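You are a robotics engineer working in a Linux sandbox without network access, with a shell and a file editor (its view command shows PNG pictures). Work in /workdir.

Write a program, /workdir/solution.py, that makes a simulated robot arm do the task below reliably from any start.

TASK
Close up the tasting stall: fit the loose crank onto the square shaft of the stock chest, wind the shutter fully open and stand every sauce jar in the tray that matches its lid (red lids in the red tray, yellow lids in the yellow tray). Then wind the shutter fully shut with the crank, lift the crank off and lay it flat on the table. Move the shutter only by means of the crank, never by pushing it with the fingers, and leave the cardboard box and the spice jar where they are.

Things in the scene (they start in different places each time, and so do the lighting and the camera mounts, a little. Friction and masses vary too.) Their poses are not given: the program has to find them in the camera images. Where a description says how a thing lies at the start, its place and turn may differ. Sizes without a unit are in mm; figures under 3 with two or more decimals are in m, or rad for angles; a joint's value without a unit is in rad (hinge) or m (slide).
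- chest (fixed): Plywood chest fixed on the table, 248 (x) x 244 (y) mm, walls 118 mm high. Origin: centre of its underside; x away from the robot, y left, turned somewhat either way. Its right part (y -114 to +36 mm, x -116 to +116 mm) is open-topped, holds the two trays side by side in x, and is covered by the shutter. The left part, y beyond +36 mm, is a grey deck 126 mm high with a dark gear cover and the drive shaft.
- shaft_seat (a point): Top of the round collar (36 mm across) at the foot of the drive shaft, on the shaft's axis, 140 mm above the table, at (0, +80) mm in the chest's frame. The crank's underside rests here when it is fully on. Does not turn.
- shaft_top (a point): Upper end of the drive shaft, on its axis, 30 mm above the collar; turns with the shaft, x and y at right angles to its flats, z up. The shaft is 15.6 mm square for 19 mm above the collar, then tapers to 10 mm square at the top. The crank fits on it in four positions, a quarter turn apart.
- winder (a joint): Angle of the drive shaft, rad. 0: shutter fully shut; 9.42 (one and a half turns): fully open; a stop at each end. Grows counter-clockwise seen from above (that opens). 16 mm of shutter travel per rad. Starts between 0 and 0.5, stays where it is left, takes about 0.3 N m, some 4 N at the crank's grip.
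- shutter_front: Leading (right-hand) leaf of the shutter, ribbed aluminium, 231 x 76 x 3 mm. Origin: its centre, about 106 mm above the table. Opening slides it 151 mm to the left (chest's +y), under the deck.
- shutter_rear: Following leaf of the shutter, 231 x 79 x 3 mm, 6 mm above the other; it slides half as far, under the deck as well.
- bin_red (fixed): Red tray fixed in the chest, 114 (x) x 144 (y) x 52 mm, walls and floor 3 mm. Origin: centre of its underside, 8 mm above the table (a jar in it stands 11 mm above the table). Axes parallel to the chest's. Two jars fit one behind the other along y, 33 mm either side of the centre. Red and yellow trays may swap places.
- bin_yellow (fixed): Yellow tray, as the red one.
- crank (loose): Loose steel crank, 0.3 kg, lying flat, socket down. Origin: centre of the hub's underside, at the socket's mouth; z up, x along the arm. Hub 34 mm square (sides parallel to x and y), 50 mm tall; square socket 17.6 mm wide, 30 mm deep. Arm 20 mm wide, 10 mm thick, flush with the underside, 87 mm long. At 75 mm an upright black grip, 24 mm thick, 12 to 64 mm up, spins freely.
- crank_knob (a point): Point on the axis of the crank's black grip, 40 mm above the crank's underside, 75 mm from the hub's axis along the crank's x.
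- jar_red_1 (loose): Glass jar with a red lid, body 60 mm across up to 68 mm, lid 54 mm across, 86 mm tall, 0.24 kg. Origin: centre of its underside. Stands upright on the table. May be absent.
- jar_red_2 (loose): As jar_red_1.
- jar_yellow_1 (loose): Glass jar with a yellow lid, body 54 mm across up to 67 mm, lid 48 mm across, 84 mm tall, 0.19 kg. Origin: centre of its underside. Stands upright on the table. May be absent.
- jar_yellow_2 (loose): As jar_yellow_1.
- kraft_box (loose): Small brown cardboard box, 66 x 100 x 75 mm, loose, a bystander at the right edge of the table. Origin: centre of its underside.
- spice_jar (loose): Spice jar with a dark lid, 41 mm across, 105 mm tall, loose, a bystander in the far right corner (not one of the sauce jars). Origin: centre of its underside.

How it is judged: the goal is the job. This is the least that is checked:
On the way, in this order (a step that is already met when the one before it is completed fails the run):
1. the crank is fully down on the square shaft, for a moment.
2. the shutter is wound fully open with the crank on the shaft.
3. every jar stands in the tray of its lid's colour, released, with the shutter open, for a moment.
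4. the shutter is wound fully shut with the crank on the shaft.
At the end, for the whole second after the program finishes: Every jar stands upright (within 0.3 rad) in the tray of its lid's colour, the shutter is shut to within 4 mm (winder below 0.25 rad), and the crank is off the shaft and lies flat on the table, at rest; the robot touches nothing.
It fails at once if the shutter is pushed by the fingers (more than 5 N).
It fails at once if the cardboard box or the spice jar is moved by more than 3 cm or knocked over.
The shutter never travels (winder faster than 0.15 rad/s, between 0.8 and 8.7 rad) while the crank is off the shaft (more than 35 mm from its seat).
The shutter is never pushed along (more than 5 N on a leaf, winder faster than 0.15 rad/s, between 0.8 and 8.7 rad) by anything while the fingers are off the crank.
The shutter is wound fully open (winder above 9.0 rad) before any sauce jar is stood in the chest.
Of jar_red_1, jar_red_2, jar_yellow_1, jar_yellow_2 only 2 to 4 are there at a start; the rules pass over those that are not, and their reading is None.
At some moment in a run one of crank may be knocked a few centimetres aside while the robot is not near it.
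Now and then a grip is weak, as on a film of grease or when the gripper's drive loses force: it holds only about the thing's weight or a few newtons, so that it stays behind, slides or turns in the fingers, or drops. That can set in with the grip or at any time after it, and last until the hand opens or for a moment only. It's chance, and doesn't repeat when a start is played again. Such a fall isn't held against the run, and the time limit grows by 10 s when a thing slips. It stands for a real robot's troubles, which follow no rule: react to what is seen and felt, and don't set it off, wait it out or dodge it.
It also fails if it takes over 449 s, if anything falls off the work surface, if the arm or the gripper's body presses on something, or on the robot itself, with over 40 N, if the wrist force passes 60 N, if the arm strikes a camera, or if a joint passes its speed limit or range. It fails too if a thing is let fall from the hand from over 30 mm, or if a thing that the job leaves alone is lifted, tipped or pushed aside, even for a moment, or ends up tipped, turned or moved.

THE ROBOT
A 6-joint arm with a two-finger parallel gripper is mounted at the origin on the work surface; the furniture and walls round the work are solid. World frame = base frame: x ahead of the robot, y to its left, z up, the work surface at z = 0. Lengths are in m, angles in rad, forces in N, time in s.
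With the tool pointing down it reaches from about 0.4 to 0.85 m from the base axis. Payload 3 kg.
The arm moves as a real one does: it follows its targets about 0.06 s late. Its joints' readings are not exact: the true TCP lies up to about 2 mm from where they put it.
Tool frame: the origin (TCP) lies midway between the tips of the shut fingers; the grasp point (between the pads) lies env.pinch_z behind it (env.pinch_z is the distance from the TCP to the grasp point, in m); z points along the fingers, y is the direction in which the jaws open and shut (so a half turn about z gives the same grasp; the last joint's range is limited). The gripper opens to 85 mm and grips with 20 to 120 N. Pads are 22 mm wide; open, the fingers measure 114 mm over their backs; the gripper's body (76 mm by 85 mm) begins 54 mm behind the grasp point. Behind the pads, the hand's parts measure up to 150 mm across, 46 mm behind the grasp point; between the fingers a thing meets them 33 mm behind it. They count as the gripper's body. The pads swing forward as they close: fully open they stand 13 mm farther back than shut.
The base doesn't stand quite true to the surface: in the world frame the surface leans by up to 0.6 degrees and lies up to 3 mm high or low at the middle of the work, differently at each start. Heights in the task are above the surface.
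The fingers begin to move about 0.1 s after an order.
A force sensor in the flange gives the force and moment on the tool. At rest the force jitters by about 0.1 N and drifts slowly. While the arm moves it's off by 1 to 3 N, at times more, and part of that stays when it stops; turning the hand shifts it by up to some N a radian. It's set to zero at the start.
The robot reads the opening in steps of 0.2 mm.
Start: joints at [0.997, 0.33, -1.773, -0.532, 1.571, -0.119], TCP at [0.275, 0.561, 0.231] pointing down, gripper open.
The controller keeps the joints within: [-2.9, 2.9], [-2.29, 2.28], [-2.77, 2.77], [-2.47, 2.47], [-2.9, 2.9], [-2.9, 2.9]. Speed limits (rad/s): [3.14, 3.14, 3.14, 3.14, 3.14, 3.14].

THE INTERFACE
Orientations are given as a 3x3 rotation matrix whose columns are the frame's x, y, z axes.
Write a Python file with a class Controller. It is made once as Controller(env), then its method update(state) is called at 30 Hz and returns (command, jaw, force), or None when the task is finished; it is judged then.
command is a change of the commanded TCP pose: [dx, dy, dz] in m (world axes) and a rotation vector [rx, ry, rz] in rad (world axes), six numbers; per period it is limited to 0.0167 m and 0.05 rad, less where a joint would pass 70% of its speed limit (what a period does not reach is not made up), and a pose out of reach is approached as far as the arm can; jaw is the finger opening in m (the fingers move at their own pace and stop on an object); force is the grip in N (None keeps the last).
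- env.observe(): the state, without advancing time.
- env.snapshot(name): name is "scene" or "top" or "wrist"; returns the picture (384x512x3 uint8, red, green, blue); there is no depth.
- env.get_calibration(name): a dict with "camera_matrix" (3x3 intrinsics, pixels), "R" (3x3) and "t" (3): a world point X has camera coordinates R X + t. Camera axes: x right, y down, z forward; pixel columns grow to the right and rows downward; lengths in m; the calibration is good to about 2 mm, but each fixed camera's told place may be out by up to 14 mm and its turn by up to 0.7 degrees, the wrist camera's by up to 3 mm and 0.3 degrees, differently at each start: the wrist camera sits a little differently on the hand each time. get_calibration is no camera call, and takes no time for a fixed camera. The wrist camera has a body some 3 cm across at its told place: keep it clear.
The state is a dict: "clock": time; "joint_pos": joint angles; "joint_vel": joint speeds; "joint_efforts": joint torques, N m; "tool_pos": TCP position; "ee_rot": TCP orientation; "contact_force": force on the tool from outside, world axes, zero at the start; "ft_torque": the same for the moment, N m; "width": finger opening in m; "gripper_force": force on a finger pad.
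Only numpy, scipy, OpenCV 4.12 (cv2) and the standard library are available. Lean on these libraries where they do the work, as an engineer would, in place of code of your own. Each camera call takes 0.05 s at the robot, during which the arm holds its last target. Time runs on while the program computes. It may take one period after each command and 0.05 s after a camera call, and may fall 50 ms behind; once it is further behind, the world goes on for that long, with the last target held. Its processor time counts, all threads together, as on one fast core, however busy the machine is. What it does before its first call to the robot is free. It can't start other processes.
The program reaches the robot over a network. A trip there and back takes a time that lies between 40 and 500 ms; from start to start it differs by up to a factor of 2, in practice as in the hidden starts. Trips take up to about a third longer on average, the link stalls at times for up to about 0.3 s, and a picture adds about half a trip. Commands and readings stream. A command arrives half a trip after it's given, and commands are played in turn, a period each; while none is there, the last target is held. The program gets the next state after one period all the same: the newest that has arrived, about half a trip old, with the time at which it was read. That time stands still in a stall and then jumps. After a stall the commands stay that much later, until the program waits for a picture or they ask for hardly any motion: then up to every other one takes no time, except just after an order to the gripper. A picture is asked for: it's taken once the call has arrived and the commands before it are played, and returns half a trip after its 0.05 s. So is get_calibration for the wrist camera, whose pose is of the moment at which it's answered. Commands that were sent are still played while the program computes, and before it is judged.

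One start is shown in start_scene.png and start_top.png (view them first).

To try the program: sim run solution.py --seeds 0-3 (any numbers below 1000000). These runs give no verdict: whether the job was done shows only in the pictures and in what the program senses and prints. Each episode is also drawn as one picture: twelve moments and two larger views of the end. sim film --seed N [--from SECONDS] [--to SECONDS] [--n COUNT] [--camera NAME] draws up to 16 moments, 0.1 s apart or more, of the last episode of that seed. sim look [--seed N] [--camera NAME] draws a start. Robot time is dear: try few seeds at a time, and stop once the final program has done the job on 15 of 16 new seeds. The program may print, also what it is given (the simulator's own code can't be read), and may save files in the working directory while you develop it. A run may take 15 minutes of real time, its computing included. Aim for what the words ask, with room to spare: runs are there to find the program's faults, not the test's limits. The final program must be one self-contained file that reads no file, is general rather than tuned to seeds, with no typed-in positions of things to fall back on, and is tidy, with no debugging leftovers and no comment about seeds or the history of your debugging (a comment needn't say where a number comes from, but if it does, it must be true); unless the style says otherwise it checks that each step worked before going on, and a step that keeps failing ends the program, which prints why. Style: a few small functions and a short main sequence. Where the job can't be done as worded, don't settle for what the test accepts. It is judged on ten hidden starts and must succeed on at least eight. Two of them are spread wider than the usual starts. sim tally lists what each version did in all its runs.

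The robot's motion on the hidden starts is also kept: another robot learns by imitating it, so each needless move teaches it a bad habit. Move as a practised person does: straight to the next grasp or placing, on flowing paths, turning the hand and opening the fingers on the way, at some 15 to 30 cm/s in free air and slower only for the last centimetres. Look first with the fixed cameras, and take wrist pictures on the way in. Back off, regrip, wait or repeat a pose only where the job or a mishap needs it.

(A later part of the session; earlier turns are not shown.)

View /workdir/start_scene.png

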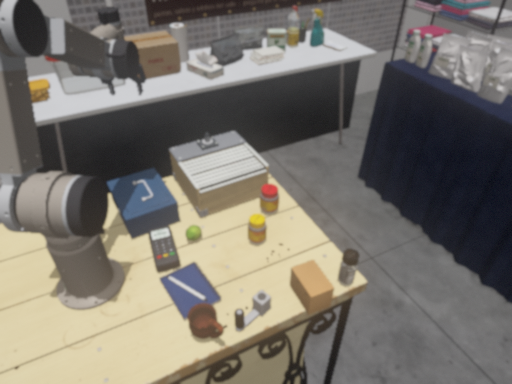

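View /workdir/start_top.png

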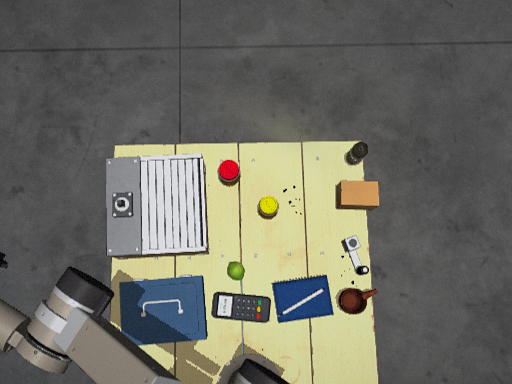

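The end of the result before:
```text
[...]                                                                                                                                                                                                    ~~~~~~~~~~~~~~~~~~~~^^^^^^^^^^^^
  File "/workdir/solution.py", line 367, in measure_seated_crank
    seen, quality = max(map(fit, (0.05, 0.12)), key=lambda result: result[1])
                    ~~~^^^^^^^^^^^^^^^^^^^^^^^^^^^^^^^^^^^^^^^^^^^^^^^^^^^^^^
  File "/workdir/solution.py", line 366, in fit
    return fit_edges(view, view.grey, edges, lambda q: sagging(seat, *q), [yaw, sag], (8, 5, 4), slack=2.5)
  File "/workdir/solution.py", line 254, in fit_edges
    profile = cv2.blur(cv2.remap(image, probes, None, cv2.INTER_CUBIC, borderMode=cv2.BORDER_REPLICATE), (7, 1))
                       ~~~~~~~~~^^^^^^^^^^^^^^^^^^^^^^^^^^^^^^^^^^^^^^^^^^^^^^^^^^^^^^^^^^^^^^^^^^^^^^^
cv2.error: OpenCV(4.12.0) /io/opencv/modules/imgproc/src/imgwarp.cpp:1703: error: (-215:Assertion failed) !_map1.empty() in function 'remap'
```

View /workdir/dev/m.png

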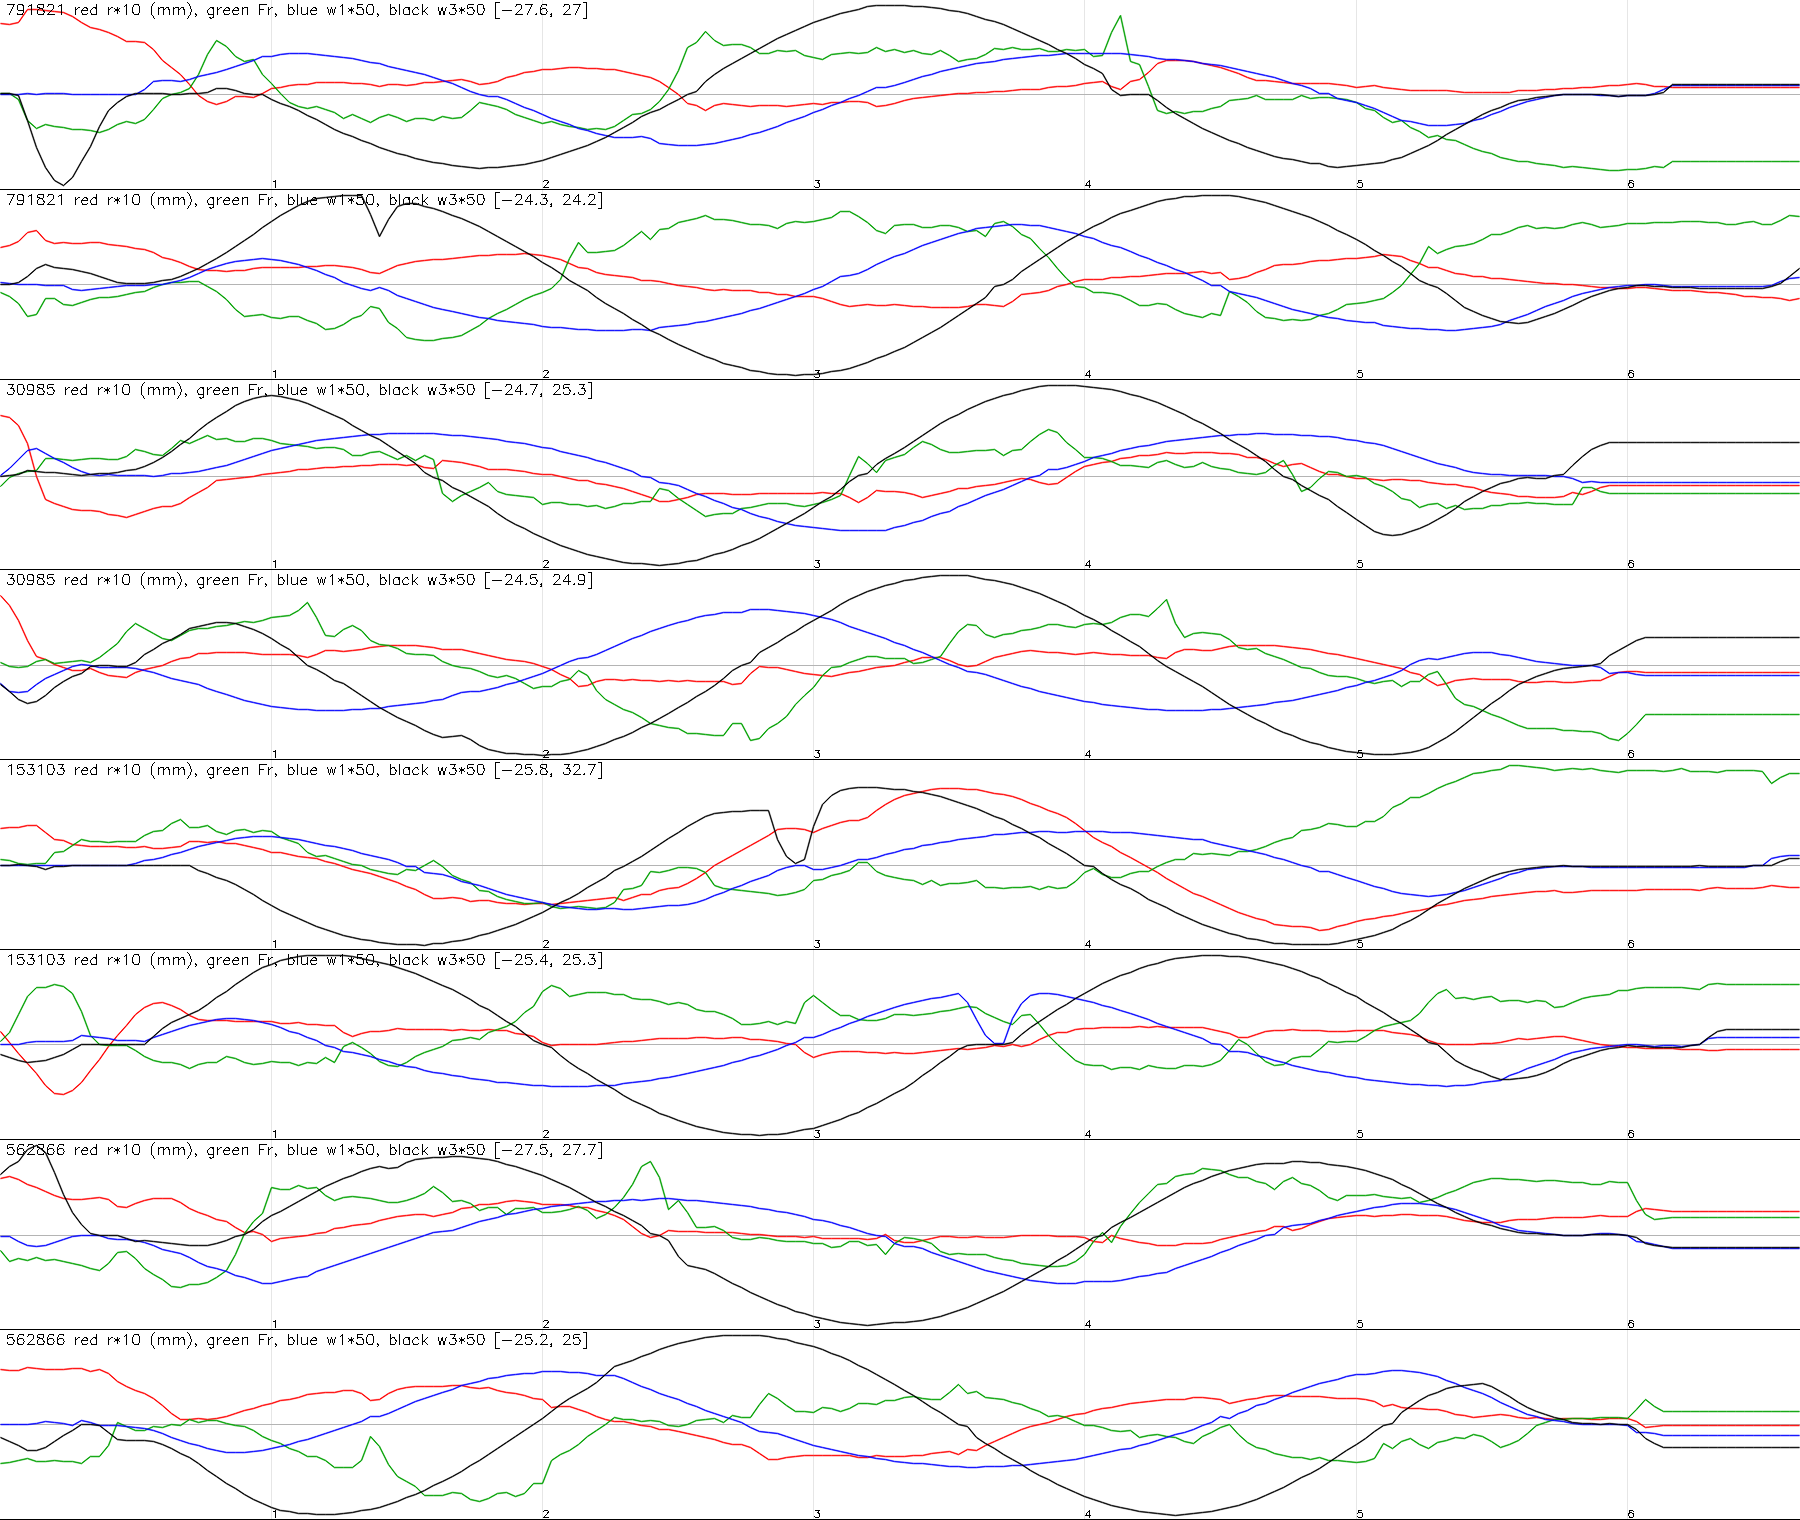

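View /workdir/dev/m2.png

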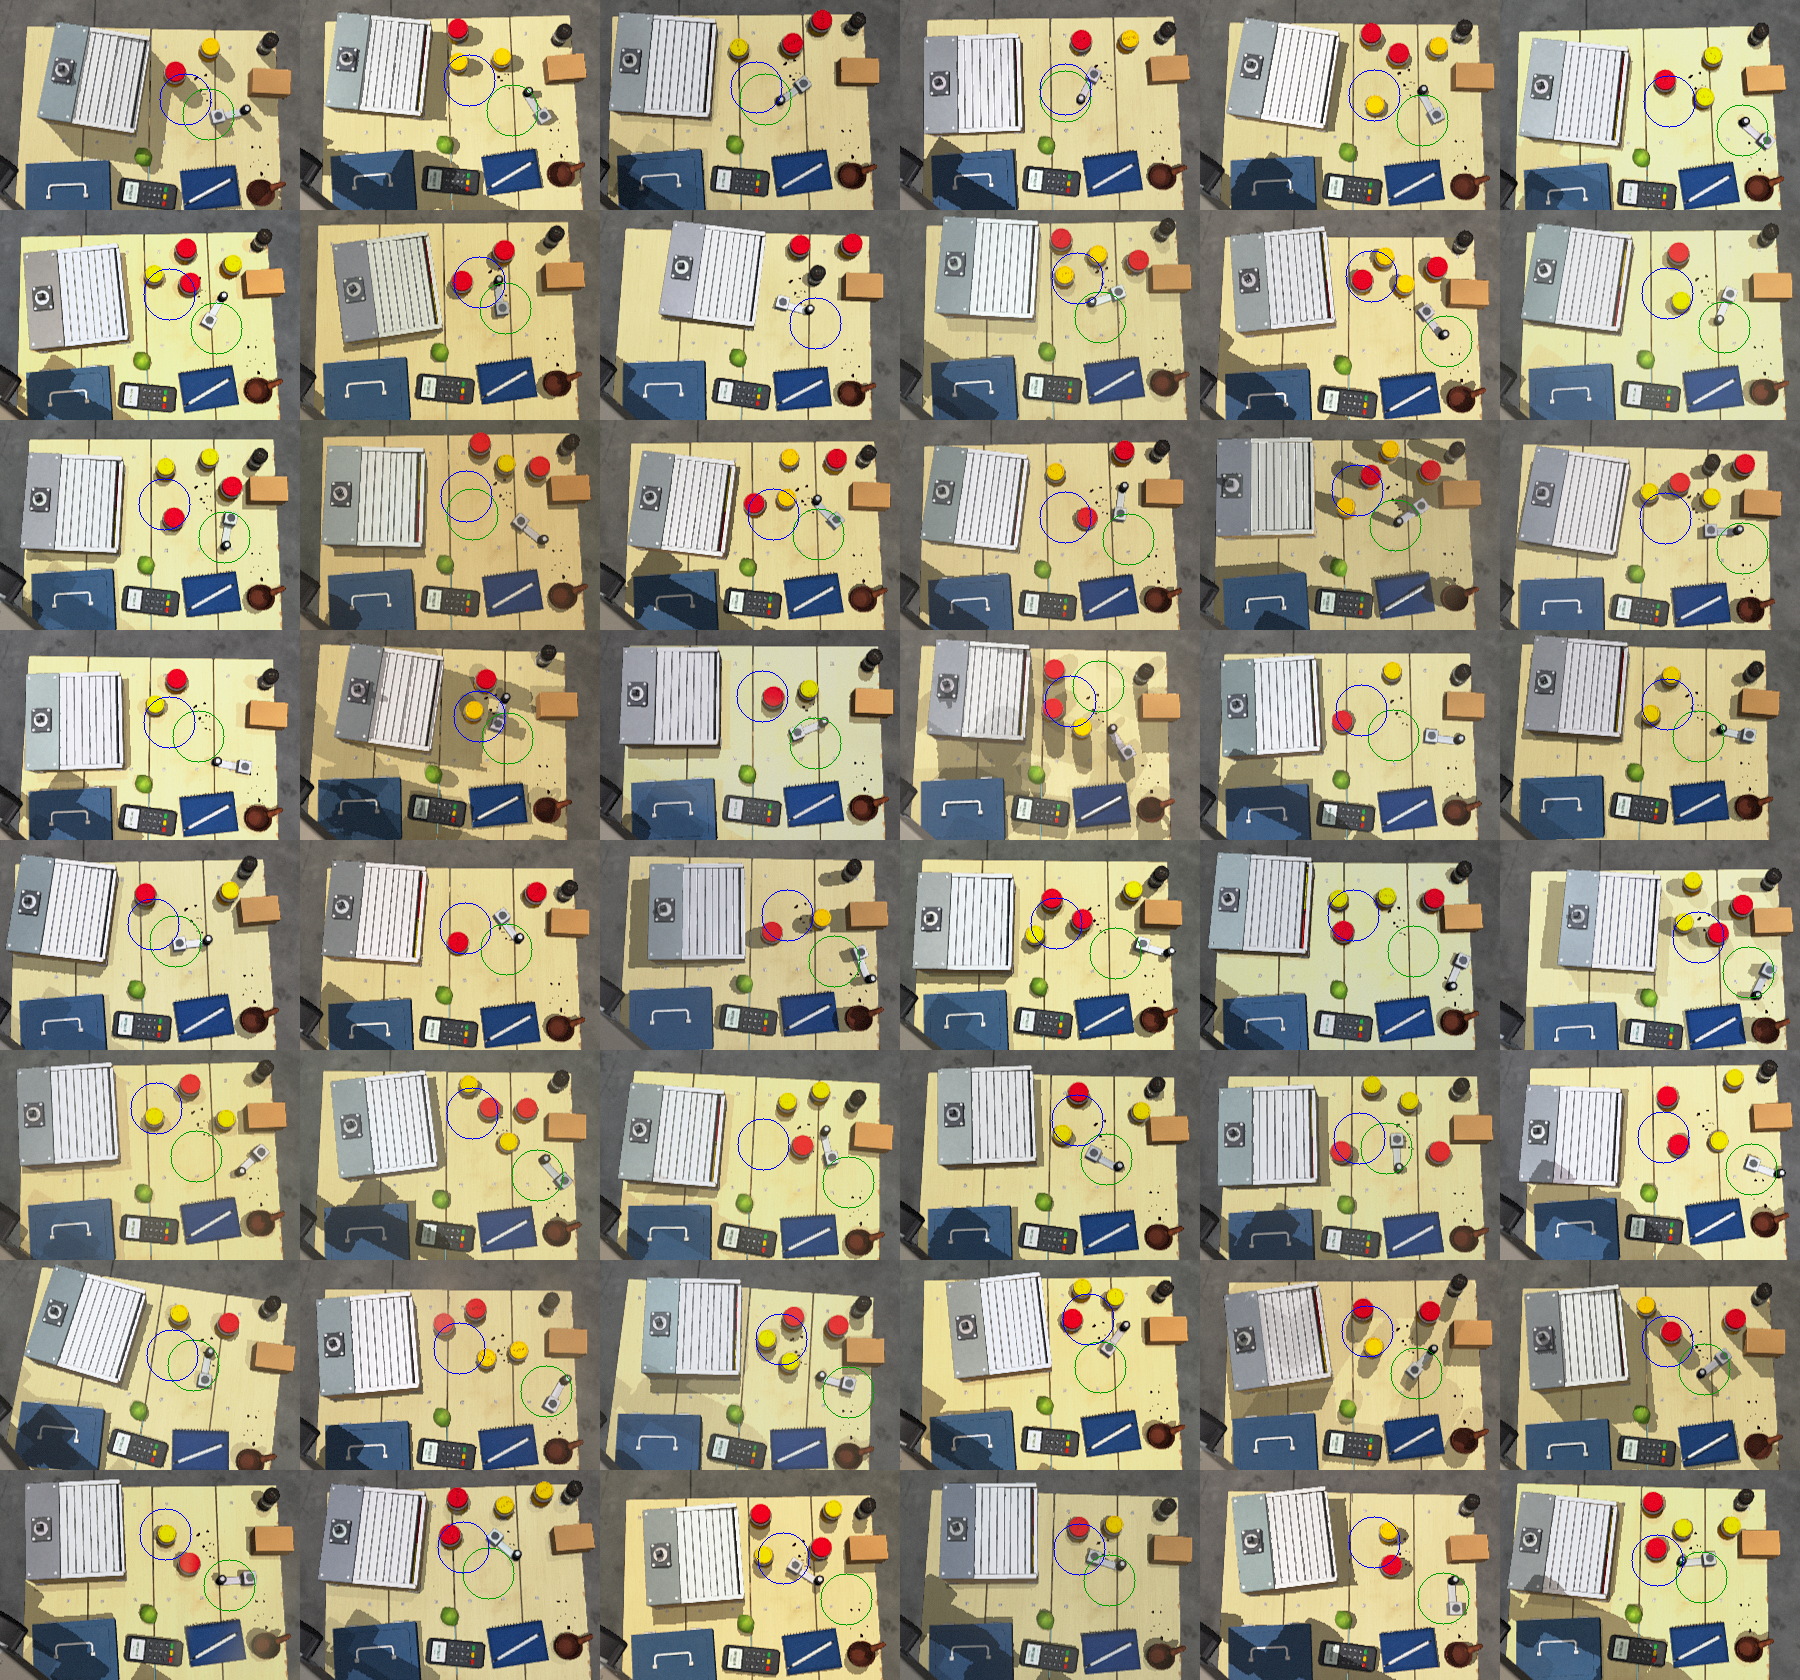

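```bash
cd /workdir; dev/x "
L,V=load(562866);dump(L,35.3,39.1,2)
for n in (6691,62315,791821,30985,153103,562866):
    L=load(n)[0];g=np.array([l[0]['gripper_force'] for l in L]);w=np.array([l[0]['width'] for l in L])*1e3;i=np.nonzero(g>1)[0]
    print(n,' | '.join('%.0f-%.0fN %.1f-%.1f'%(g[s[4:-2]].min(),g[s[4:-2]].max(),w[s[4:-2]].min(),w[s[4:-2]].max()) for s in np.split(i,np.nonzero(np.diff(i)>1)[0]+1) if len(s)>8))
ims=[]
for n,seat in ((791821,[0.4759,0.2712,0.1415,-0.1253]),(30985,[0.4809,0.2979,0.1404,-0.0686]),(153103,[0.5163,0.2873,0.1419,-0.039]),(562866,[0.5028,0.285,0.1419,-0.0822]),(6691,[0.5171,0.2726,0.1395,-0.1257]),(62315,[0.4512,0.2958,0.1363,0.0224])):
    seat=np.array(seat)
    for v in load(n)[1][5:]:
        v=View(*v)
        if v.eye[2]<.32 and apart(v.eye,seat[:3])<.1:
            for c in find_cranks(v,seat,[.14],.12,.001)[:1]:
                yaw=c[3];q,k=fit_edges(v,v.grey,CRANK_EDGES,lambda q:(turn(yaw+q[3],q[4]),shifted(at(seat,yaw=yaw),*q[:3])[:3]),[-.001,0,.002,0,.07],(12,8,5,3,2))
                if k>.5: print(n,apart(v.eye,seat[:3]).round(3),q,k,end=' ');measure_seated_crank(v,seat,yaw+q[3]);ims.append(v.rgb)
sheet(ims,4,'dev/m2.png');overview(153103,14,28)"; sim film --seed 7 --from 35.5 --to 40.2 --n 12 --camera wrist
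```

View /workdir/dev/m2.png

View /workdir/pics/part_2_7.png

```text
35.38 [ 559.1 -119.2   79.5] [ 557.7 -123.    67.7] [-3.  -3.   0.6] [-0.07  0.07 -0.06] 67.9 0 persist/stow_jars/pick_jar/guarded/move
35.45 [ 558.8 -119.8   75.3] [ 557.7 -123.    67.5] [-3.4 -3.2 -0.1] [-0.07  0.07 -0.06] 67.9 0 persist/stow_jars/pick_jar/guarded/move
35.51 [ 558.5 -120.5   72.6] [ 557.7 -123.    67.5] [-4.6 -3.2  0.3] [-0.07  0.09 -0.07] 67.9 0 persist/stow_jars/pick_jar/guarded/move
35.58 [ 558.2 -121.2   70.5] [ 557.7 -123.    67.5] [-4.  -2.6  0.3] [-0.08  0.07 -0.07] 67.9 0 persist/stow_jars/pick_jar/grip/wait
35.65 [ 558.  -121.8   68.9] [ 557.7 -123.    67.5] [-3.9 -2.6  0.8] [-0.07  0.08 -0.06] 67.9 0 persist/stow_jars/pick_jar/grip/wait
35.73 [ 557.9 -122.2   68.2] [ 557.7 -123.    67.5] [-4.3 -2.8  0.5] [-0.08  0.07 -0.07] 67.9 0 persist/stow_jars/pick_jar/grip/wait
35.79 [ 557.8 -122.4   68. ] [ 557.7 -123.    67.5] [-4.1 -2.8  0.1] [-0.07  0.09 -0.07] 67.9 0 persist/stow_jars/pick_jar/grip/wait
35.86 [ 557.8 -122.6   68. ] [ 557.7 -123.    67.5] [-4.1 -3.   0.2] [-0.07  0.09 -0.07] 67.9 0 persist/stow_jars/pick_jar/grip/wait
35.92 [ 557.8 -122.7   68. ] [ 557.7 -123.    67.5] [-3.9 -2.9  0.3] [-0.07  0.08 -0.07] 67.4 0 persist/stow_jars/pick_jar/grip/wait
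35.98 [ 557.8 -122.7   67.9] [ 557.7 -123.    67.5] [-4.2 -3.  -0.3] [-0.07  0.09 -0.06] 59.9 0 persist/stow_jars/pick_jar/grip/wait
36.06 [ 558.  -122.8   68.2] [ 557.7 -123.    67.5] [-6.  -2.4  8.6] [-0.04  0.45 -0.08] 51.6 20 persist/stow_jars/place_jar/guarded/move
36.12 [ 558.  -122.9   68.2] [ 557.7 -123.    67.9] [-4.7 -3.   6.4] [-0.07  0.3  -0.07] 51.6 20 persist/stow_jars/place_jar/guarded/move
36.18 [ 558.  -122.9   68.3] [ 557.7 -123.    69.4] [-4.4 -3.3  6.2] [-0.08  0.3  -0.07] 51.6 20 persist/stow_jars/place_jar/guarded/move
36.25 [ 558.  -122.9   68.3] [ 557.7 -123.    73.3] [-4.3 -3.1  6.3] [-0.08  0.3  -0.07] 51.6 20 persist/stow_jars/place_jar/guarded/move
36.29 [ 558.  -122.9   68.2] [ 557.7 -123.    80.7] [-4.2 -3.1  6.4] [-0.07  0.3  -0.06] 51.6 20 persist/stow_jars/place_jar/guarded/move
36.38 [ 558.  -122.9   68.2] [ 557.7 -123.    92. ] [-4.5 -3.1  6.4] [-0.08  0.3  -0.07] 51.6 20 persist/stow_jars/place_jar/guarded/move
36.45 [ 558.1 -122.9   68.5] [ 557.7 -123.   106.5] [-3.9 -3.2 -2. ] [-0.07  0.06 -0.06] 51.4 21 persist/stow_jars/place_jar/guarded/move
36.52 [ 557.4 -122.7   69.1] [ 557.7 -123.   123.3] [-3.  -2.9 -3. ] [-0.06  0.06 -0.06] 51.4 21 persist/stow_jars/place_jar/guarded/move
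36.57 [ 556.9 -122.5   70.7] [ 557.7 -123.   141. ] [-4.6 -3.4 -3.8] [-0.05  0.1  -0.07] 51.4 21 persist/stow_jars/place_jar/guarded/move
36.63 [ 557.2 -122.6   76.9] [ 557.7 -123.   159. ] [-4.3 -3.7 -3.2] [-0.04  0.06 -0.06] 51.4 21 persist/stow_jars/place_jar/guarded/move
36.71 [ 557.9 -122.9   87.8] [ 557.7 -122.9  176.9] [-4.3 -3.1 -4.1] [-0.05  0.08 -0.07] 51.4 21 persist/stow_jars/place_jar/guarded/move
36.78 [ 557.9 -122.9  102.9] [ 557.7 -121.9  193.9] [-4.8 -2.3 -3.8] [-0.04  0.09 -0.06] 51.4 21 persist/stow_jars/place_jar/guarded/move
36.86 [ 558.1 -122.9  121.3] [ 557.5 -118.6  208.6] [-5.  -2.9 -2.8] [-0.05  0.09 -0.07] 51.4 21 persist/stow_jars/place_jar/guarded/move
36.92 [ 558.2 -123.   139.1] [ 557.2 -111.7  219.7] [-3.2 -1.7 -3.4] [-0.05  0.09 -0.07] 51.4 21 persist/stow_jars/place_jar/guarded/move
36.98 [ 558.2 -122.9  152.6] [ 556.6 -100.7  226.6] [-3.  -0.9 -1.8] [-0.05  0.1  -0.07] 51.4 21 persist/stow_jars/place_jar/guarded/move
37.05 [ 558.2 -122.9  172.9] [555.9 -86.1 230. ] [-2.6 -3.4 -2. ] [-0.05  0.08 -0.06] 51.4 21 persist/stow_jars/place_jar/guarded/move
37.12 [ 558.3 -121.6  192.3] [555.  -69.2 231.1] [-2.3 -4.7 -2.5] [-0.08  0.07 -0.06] 51.4 21 persist/stow_jars/place_jar/guarded/move
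37.19 [ 558.2 -118.5  207.5] [554.1 -51.3 231.2] [-3.7 -4.6 -0.5] [-0.16  0.09 -0.07] 51.4 21 persist/stow_jars/place_jar/guarded/move
37.25 [ 557.8 -113.4  218.1] [553.2 -33.3 231.2] [-4.2 -4.  -0.7] [-0.15  0.09 -0.07] 51.4 21 persist/stow_jars/place_jar/guarded/move
37.31 [ 557.3 -105.3  225.5] [552.3 -15.3 231.2] [-3.5 -3.9  0.4] [-0.24 -0.05 -0.06] 51.4 21 persist/stow_jars/place_jar/guarded/move
37.38 [556.4 -90.2 230.6] [551.4   2.6 231.2] [-4.1 -2.8 -3.2] [-0.14  0.08 -0.07] 51.4 21 persist/stow_jars/place_jar/guarded/move
37.44 [555.8 -76.1 232.3] [550.5  20.6 231.2] [-6.1 -2.9 -2.4] [-0.1   0.12 -0.07] 51.4 21 persist/stow_jars/place_jar/guarded/move
37.52 [554.6 -54.1 232.8] [549.5  38.6 231.2] [-4.3 -2.6 -3.6] [-0.07  0.07 -0.06] 51.4 21 persist/stow_jars/place_jar/guarded/move
37.59 [553.4 -36.  232.4] [548.6  56.6 231.2] [-4.  -4.  -2.4] [-0.08  0.08 -0.07] 51.4 21 persist/stow_jars/place_jar/guarded/move
37.65 [552.8 -20.2 232.5] [547.7  74.5 231.2] [-5.5 -2.6 -1.2] [-0.06  0.07 -0.06] 51.4 21 persist/stow_jars/place_jar/guarded/move
37.71 [552.   -4.5 232.6] [546.8  92.5 231.2] [-3.3 -2.9 -1.8] [-0.06  0.08 -0.06] 51.4 21 persist/stow_jars/place_jar/guarded/move
37.78 [551.   15.7 232.6] [545.9 110.5 231.2] [-1.5 -0.9 -2.3] [-0.06  0.09 -0.07] 51.4 21 persist/stow_jars/place_jar/guarded/move
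37.85 [550.2  33.7 232.6] [545.  128.5 231.2] [-3.3 -3.8 -3. ] [-0.09  0.03 -0.08] 50.6 27 persist/stow_jars/place_jar/guarded/move
37.91 [549.2  49.4 232.3] [544.1 146.2 231.1] [-3.9 -2.9  0.6] [-0.03  0.07 -0.07] 50.6 27 persist/stow_jars/place_jar/guarded/move
37.96 [548.7  62.9 232.1] [543.2 162.7 230.2] [-4.8 -3.4 -2. ] [-0.06  0.08 -0.07] 50.6 27 persist/stow_jars/place_jar/guarded/move
38.02 [548.   80.9 232.5] [542.5 176.5 227.9] [-2.6 -3.5 -0.8] [-0.07  0.03 -0.07] 50.6 27 persist/stow_jars/place_jar/guarded/move
38.12 [546.4 105.6 232.3] [542.  186.5 223.4] [-3.9 -3.1 -1.1] [-0.07  0.07 -0.07] 50.6 27 persist/stow_jars/place_jar/guarded/move
38.18 [545.5 123.5 232.4] [541.7 192.3 216.7] [-3.9 -1.1 -1.2] [-0.06  0.07 -0.06] 50.6 27 persist/stow_jars/place_jar/guarded/move
38.25 [544.6 141.4 232.3] [541.6 194.8 208.1] [-3.7 -2.7 -1.9] [-0.03  0.08 -0.06] 50.6 27 persist/stow_jars/place_jar/guarded/move
38.32 [543.7 158.3 231.7] [541.6 195.4 198.4] [-2.4 -3.3  0.3] [-0.03  0.05 -0.07] 50.6 27 persist/stow_jars/place_jar/guarded/move
38.39 [542.6 174.5 229.3] [541.6 195.5 188.5] [-2.4 -1.7 -1.5] [ 0.06  0.09 -0.07] 50.6 27 persist/stow_jars/place_jar/guarded/move
38.45 [542.  183.5 225.6] [541.6 195.5 178.5] [-4.1 -2.5 -2.1] [ 0.02  0.13 -0.06] 50.6 27 persist/stow_jars/place_jar/guarded/move
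38.51 [542.4 190.  221. ] [541.6 195.5 168.5] [-3.5 -1.8 -2. ] [ 0.05  0.05 -0.07] 50.6 27 persist/stow_jars/place_jar/guarded/move
38.58 [542.2 194.3 213. ] [541.6 195.5 158.5] [-3.  -2.6 -2.2] [ 0.01  0.09 -0.08] 50.6 27 persist/stow_jars/place_jar/guarded/move
38.65 [542.  196.  202.4] [541.6 195.5 148.5] [-3.1 -3.  -0.1] [-0.02  0.08 -0.07] 50.6 27 persist/stow_jars/place_jar/guarded/move
38.73 [542.  196.2 191.1] [541.6 195.5 138.5] [-2.5 -3.5 -0.8] [-0.08  0.07 -0.07] 50.6 27 persist/stow_jars/place_jar/guarded/move
38.77 [541.9 196.2 183.6] [541.6 195.5 128.5] [-3.7 -3.2 -1.6] [-0.08  0.07 -0.06] 50.6 27 persist/stow_jars/place_jar/guarded/move
38.86 [542.  196.2 171.1] [541.6 195.5 119. ] [-3.7 -2.1 -1.5] [-0.06  0.07 -0.06] 50.6 27 persist/stow_jars/place_jar/guarded/move
38.92 [542.  196.3 161.1] [541.6 195.5 110.5] [-3.4 -1.6 -3.1] [-0.05  0.08 -0.06] 50.6 27 persist/stow_jars/place_jar/guarded/move
38.98 [542.  196.3 153.6] [541.6 195.5 103.6] [-3.9 -3.2 -2.2] [-0.06  0.08 -0.06] 50.6 27 persist/stow_jars/place_jar/guarded/move
39.06 [542.  196.2 141.1] [541.6 195.5  98.4] [-2.1 -2.9 -1.8] [-0.06  0.07 -0.06] 50.6 27 persist/stow_jars/place_jar/guarded/move
6691 25-26N 33.5-33.5 | 21-23N 23.2-23.4 | 20-21N 45.8-45.8 | 20-21N 51.4-51.6 | 20-21N 45.8-45.8 | 23-24N 23.2-23.2 | 29-30N 33.5-33.5
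62315 25-26N 33.7-33.7 | 21-24N 23.4-23.4 | 21-22N 51.8-51.8 | 20-21N 45.8-45.8 | 21-24N 23.4-23.4 | 28-29N 33.7-33.7
791821 26-26N 33.5-33.5 | 21-25N 23.2-23.4 | 21-21N 51.4-51.4 | 21-21N 45.6-45.8 | 21-23N 45.6-45.6 | 21-24N 23.4-23.4 | 15-17N 33.4-33.7 | 28-29N 33.5-33.5
30985 25-26N 33.7-33.7 | 21-22N 23.4-23.4 | 21-22N 51.6-51.6 | 6-27N 51.1-52.3 | 21-23N 23.4-23.4 | 26-28N 33.5-33.5
153103 25-25N 33.5-33.5 | 21-24N 23.4-23.4 | 21-22N 51.4-51.4 | 20-22N 51.6-51.8 | 21-22N 45.2-45.6 | 21-21N 45.4-45.4 | 21-23N 23.4-23.4 | 24-27N 33.5-33.5 | 25-27N 33.5-33.5
562866 25-27N 33.5-33.7 | 21-24N 23.4-23.4 | 21-21N 45.8-45.8 | 20-33N 50.6-51.6 | 20-21N 51.8-51.9 | 22-22N 23.4-23.4 | 25-27N 33.5-33.5 | 21-23N 23.4-23.4 | 29-30N 33.5-33.5
791821 0.017 [ 0.0016  0.0004 -0.0007  0.001   0.0018] 0.9285714285714286 DBG seated [0.0066 0.0227] 1.0
791821 0.072 [-0.0015  0.0002  0.0022 -0.0256  0.1367] 1.0 DBG seated [0.0029 0.1319] 1.0
791821 0.072 [-0.0016  0.0004  0.0024 -0.0284  0.1492] 1.0 DBG seated [0.0043 0.1494] 1.0
30985 0.019 [ 0.0012 -0.0009 -0.0002  0.0079  0.0482] 0.9642857142857143 DBG seated [-0.0113  0.0769] 0.8035714285714286
30985 0.07 [-0.0009  0.      0.0003 -0.0037  0.0492] 1.0 DBG seated [0.0039 0.0211] 1.0
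153103 0.017 [ 0.0005 -0.0005 -0.0011  0.0021 -0.0114] 0.9642857142857143 DBG seated [-0.0112 -0.0355] 0.9642857142857143
153103 0.073 [-0.0015 -0.0001 -0.0007 -0.0031  0.0273] 1.0 DBG seated [ 0.0053 -0.0206] 1.0
562866 0.016 [-0.0003  0.      0.002   0.0083  0.1084] 0.7857142857142857 DBG seated [0.0015 0.1242] 1.0
562866 0.065 [-0.0019  0.0018  0.0001 -0.0679 -0.0243] 0.6428571428571429 DBG seated [0.009  0.0089] 0.26785714285714285
6691 0.015 [0.0011 0.0013 0.0008 0.0557 0.0932] 0.8928571428571429 DBG seated [0.0187 0.1478] 0.7321428571428571
6691 0.075 [-0.0014  0.0001  0.0022 -0.0109  0.101 ] 1.0 DBG seated [0.002  0.0811] 1.0
62315 0.017 [ 0.     -0.0002  0.0022  0.0165  0.1088] 0.7857142857142857 DBG seated [-0.0024  0.1337] 0.9107142857142857
picture: /workdir/pics/part_2_7.png
```

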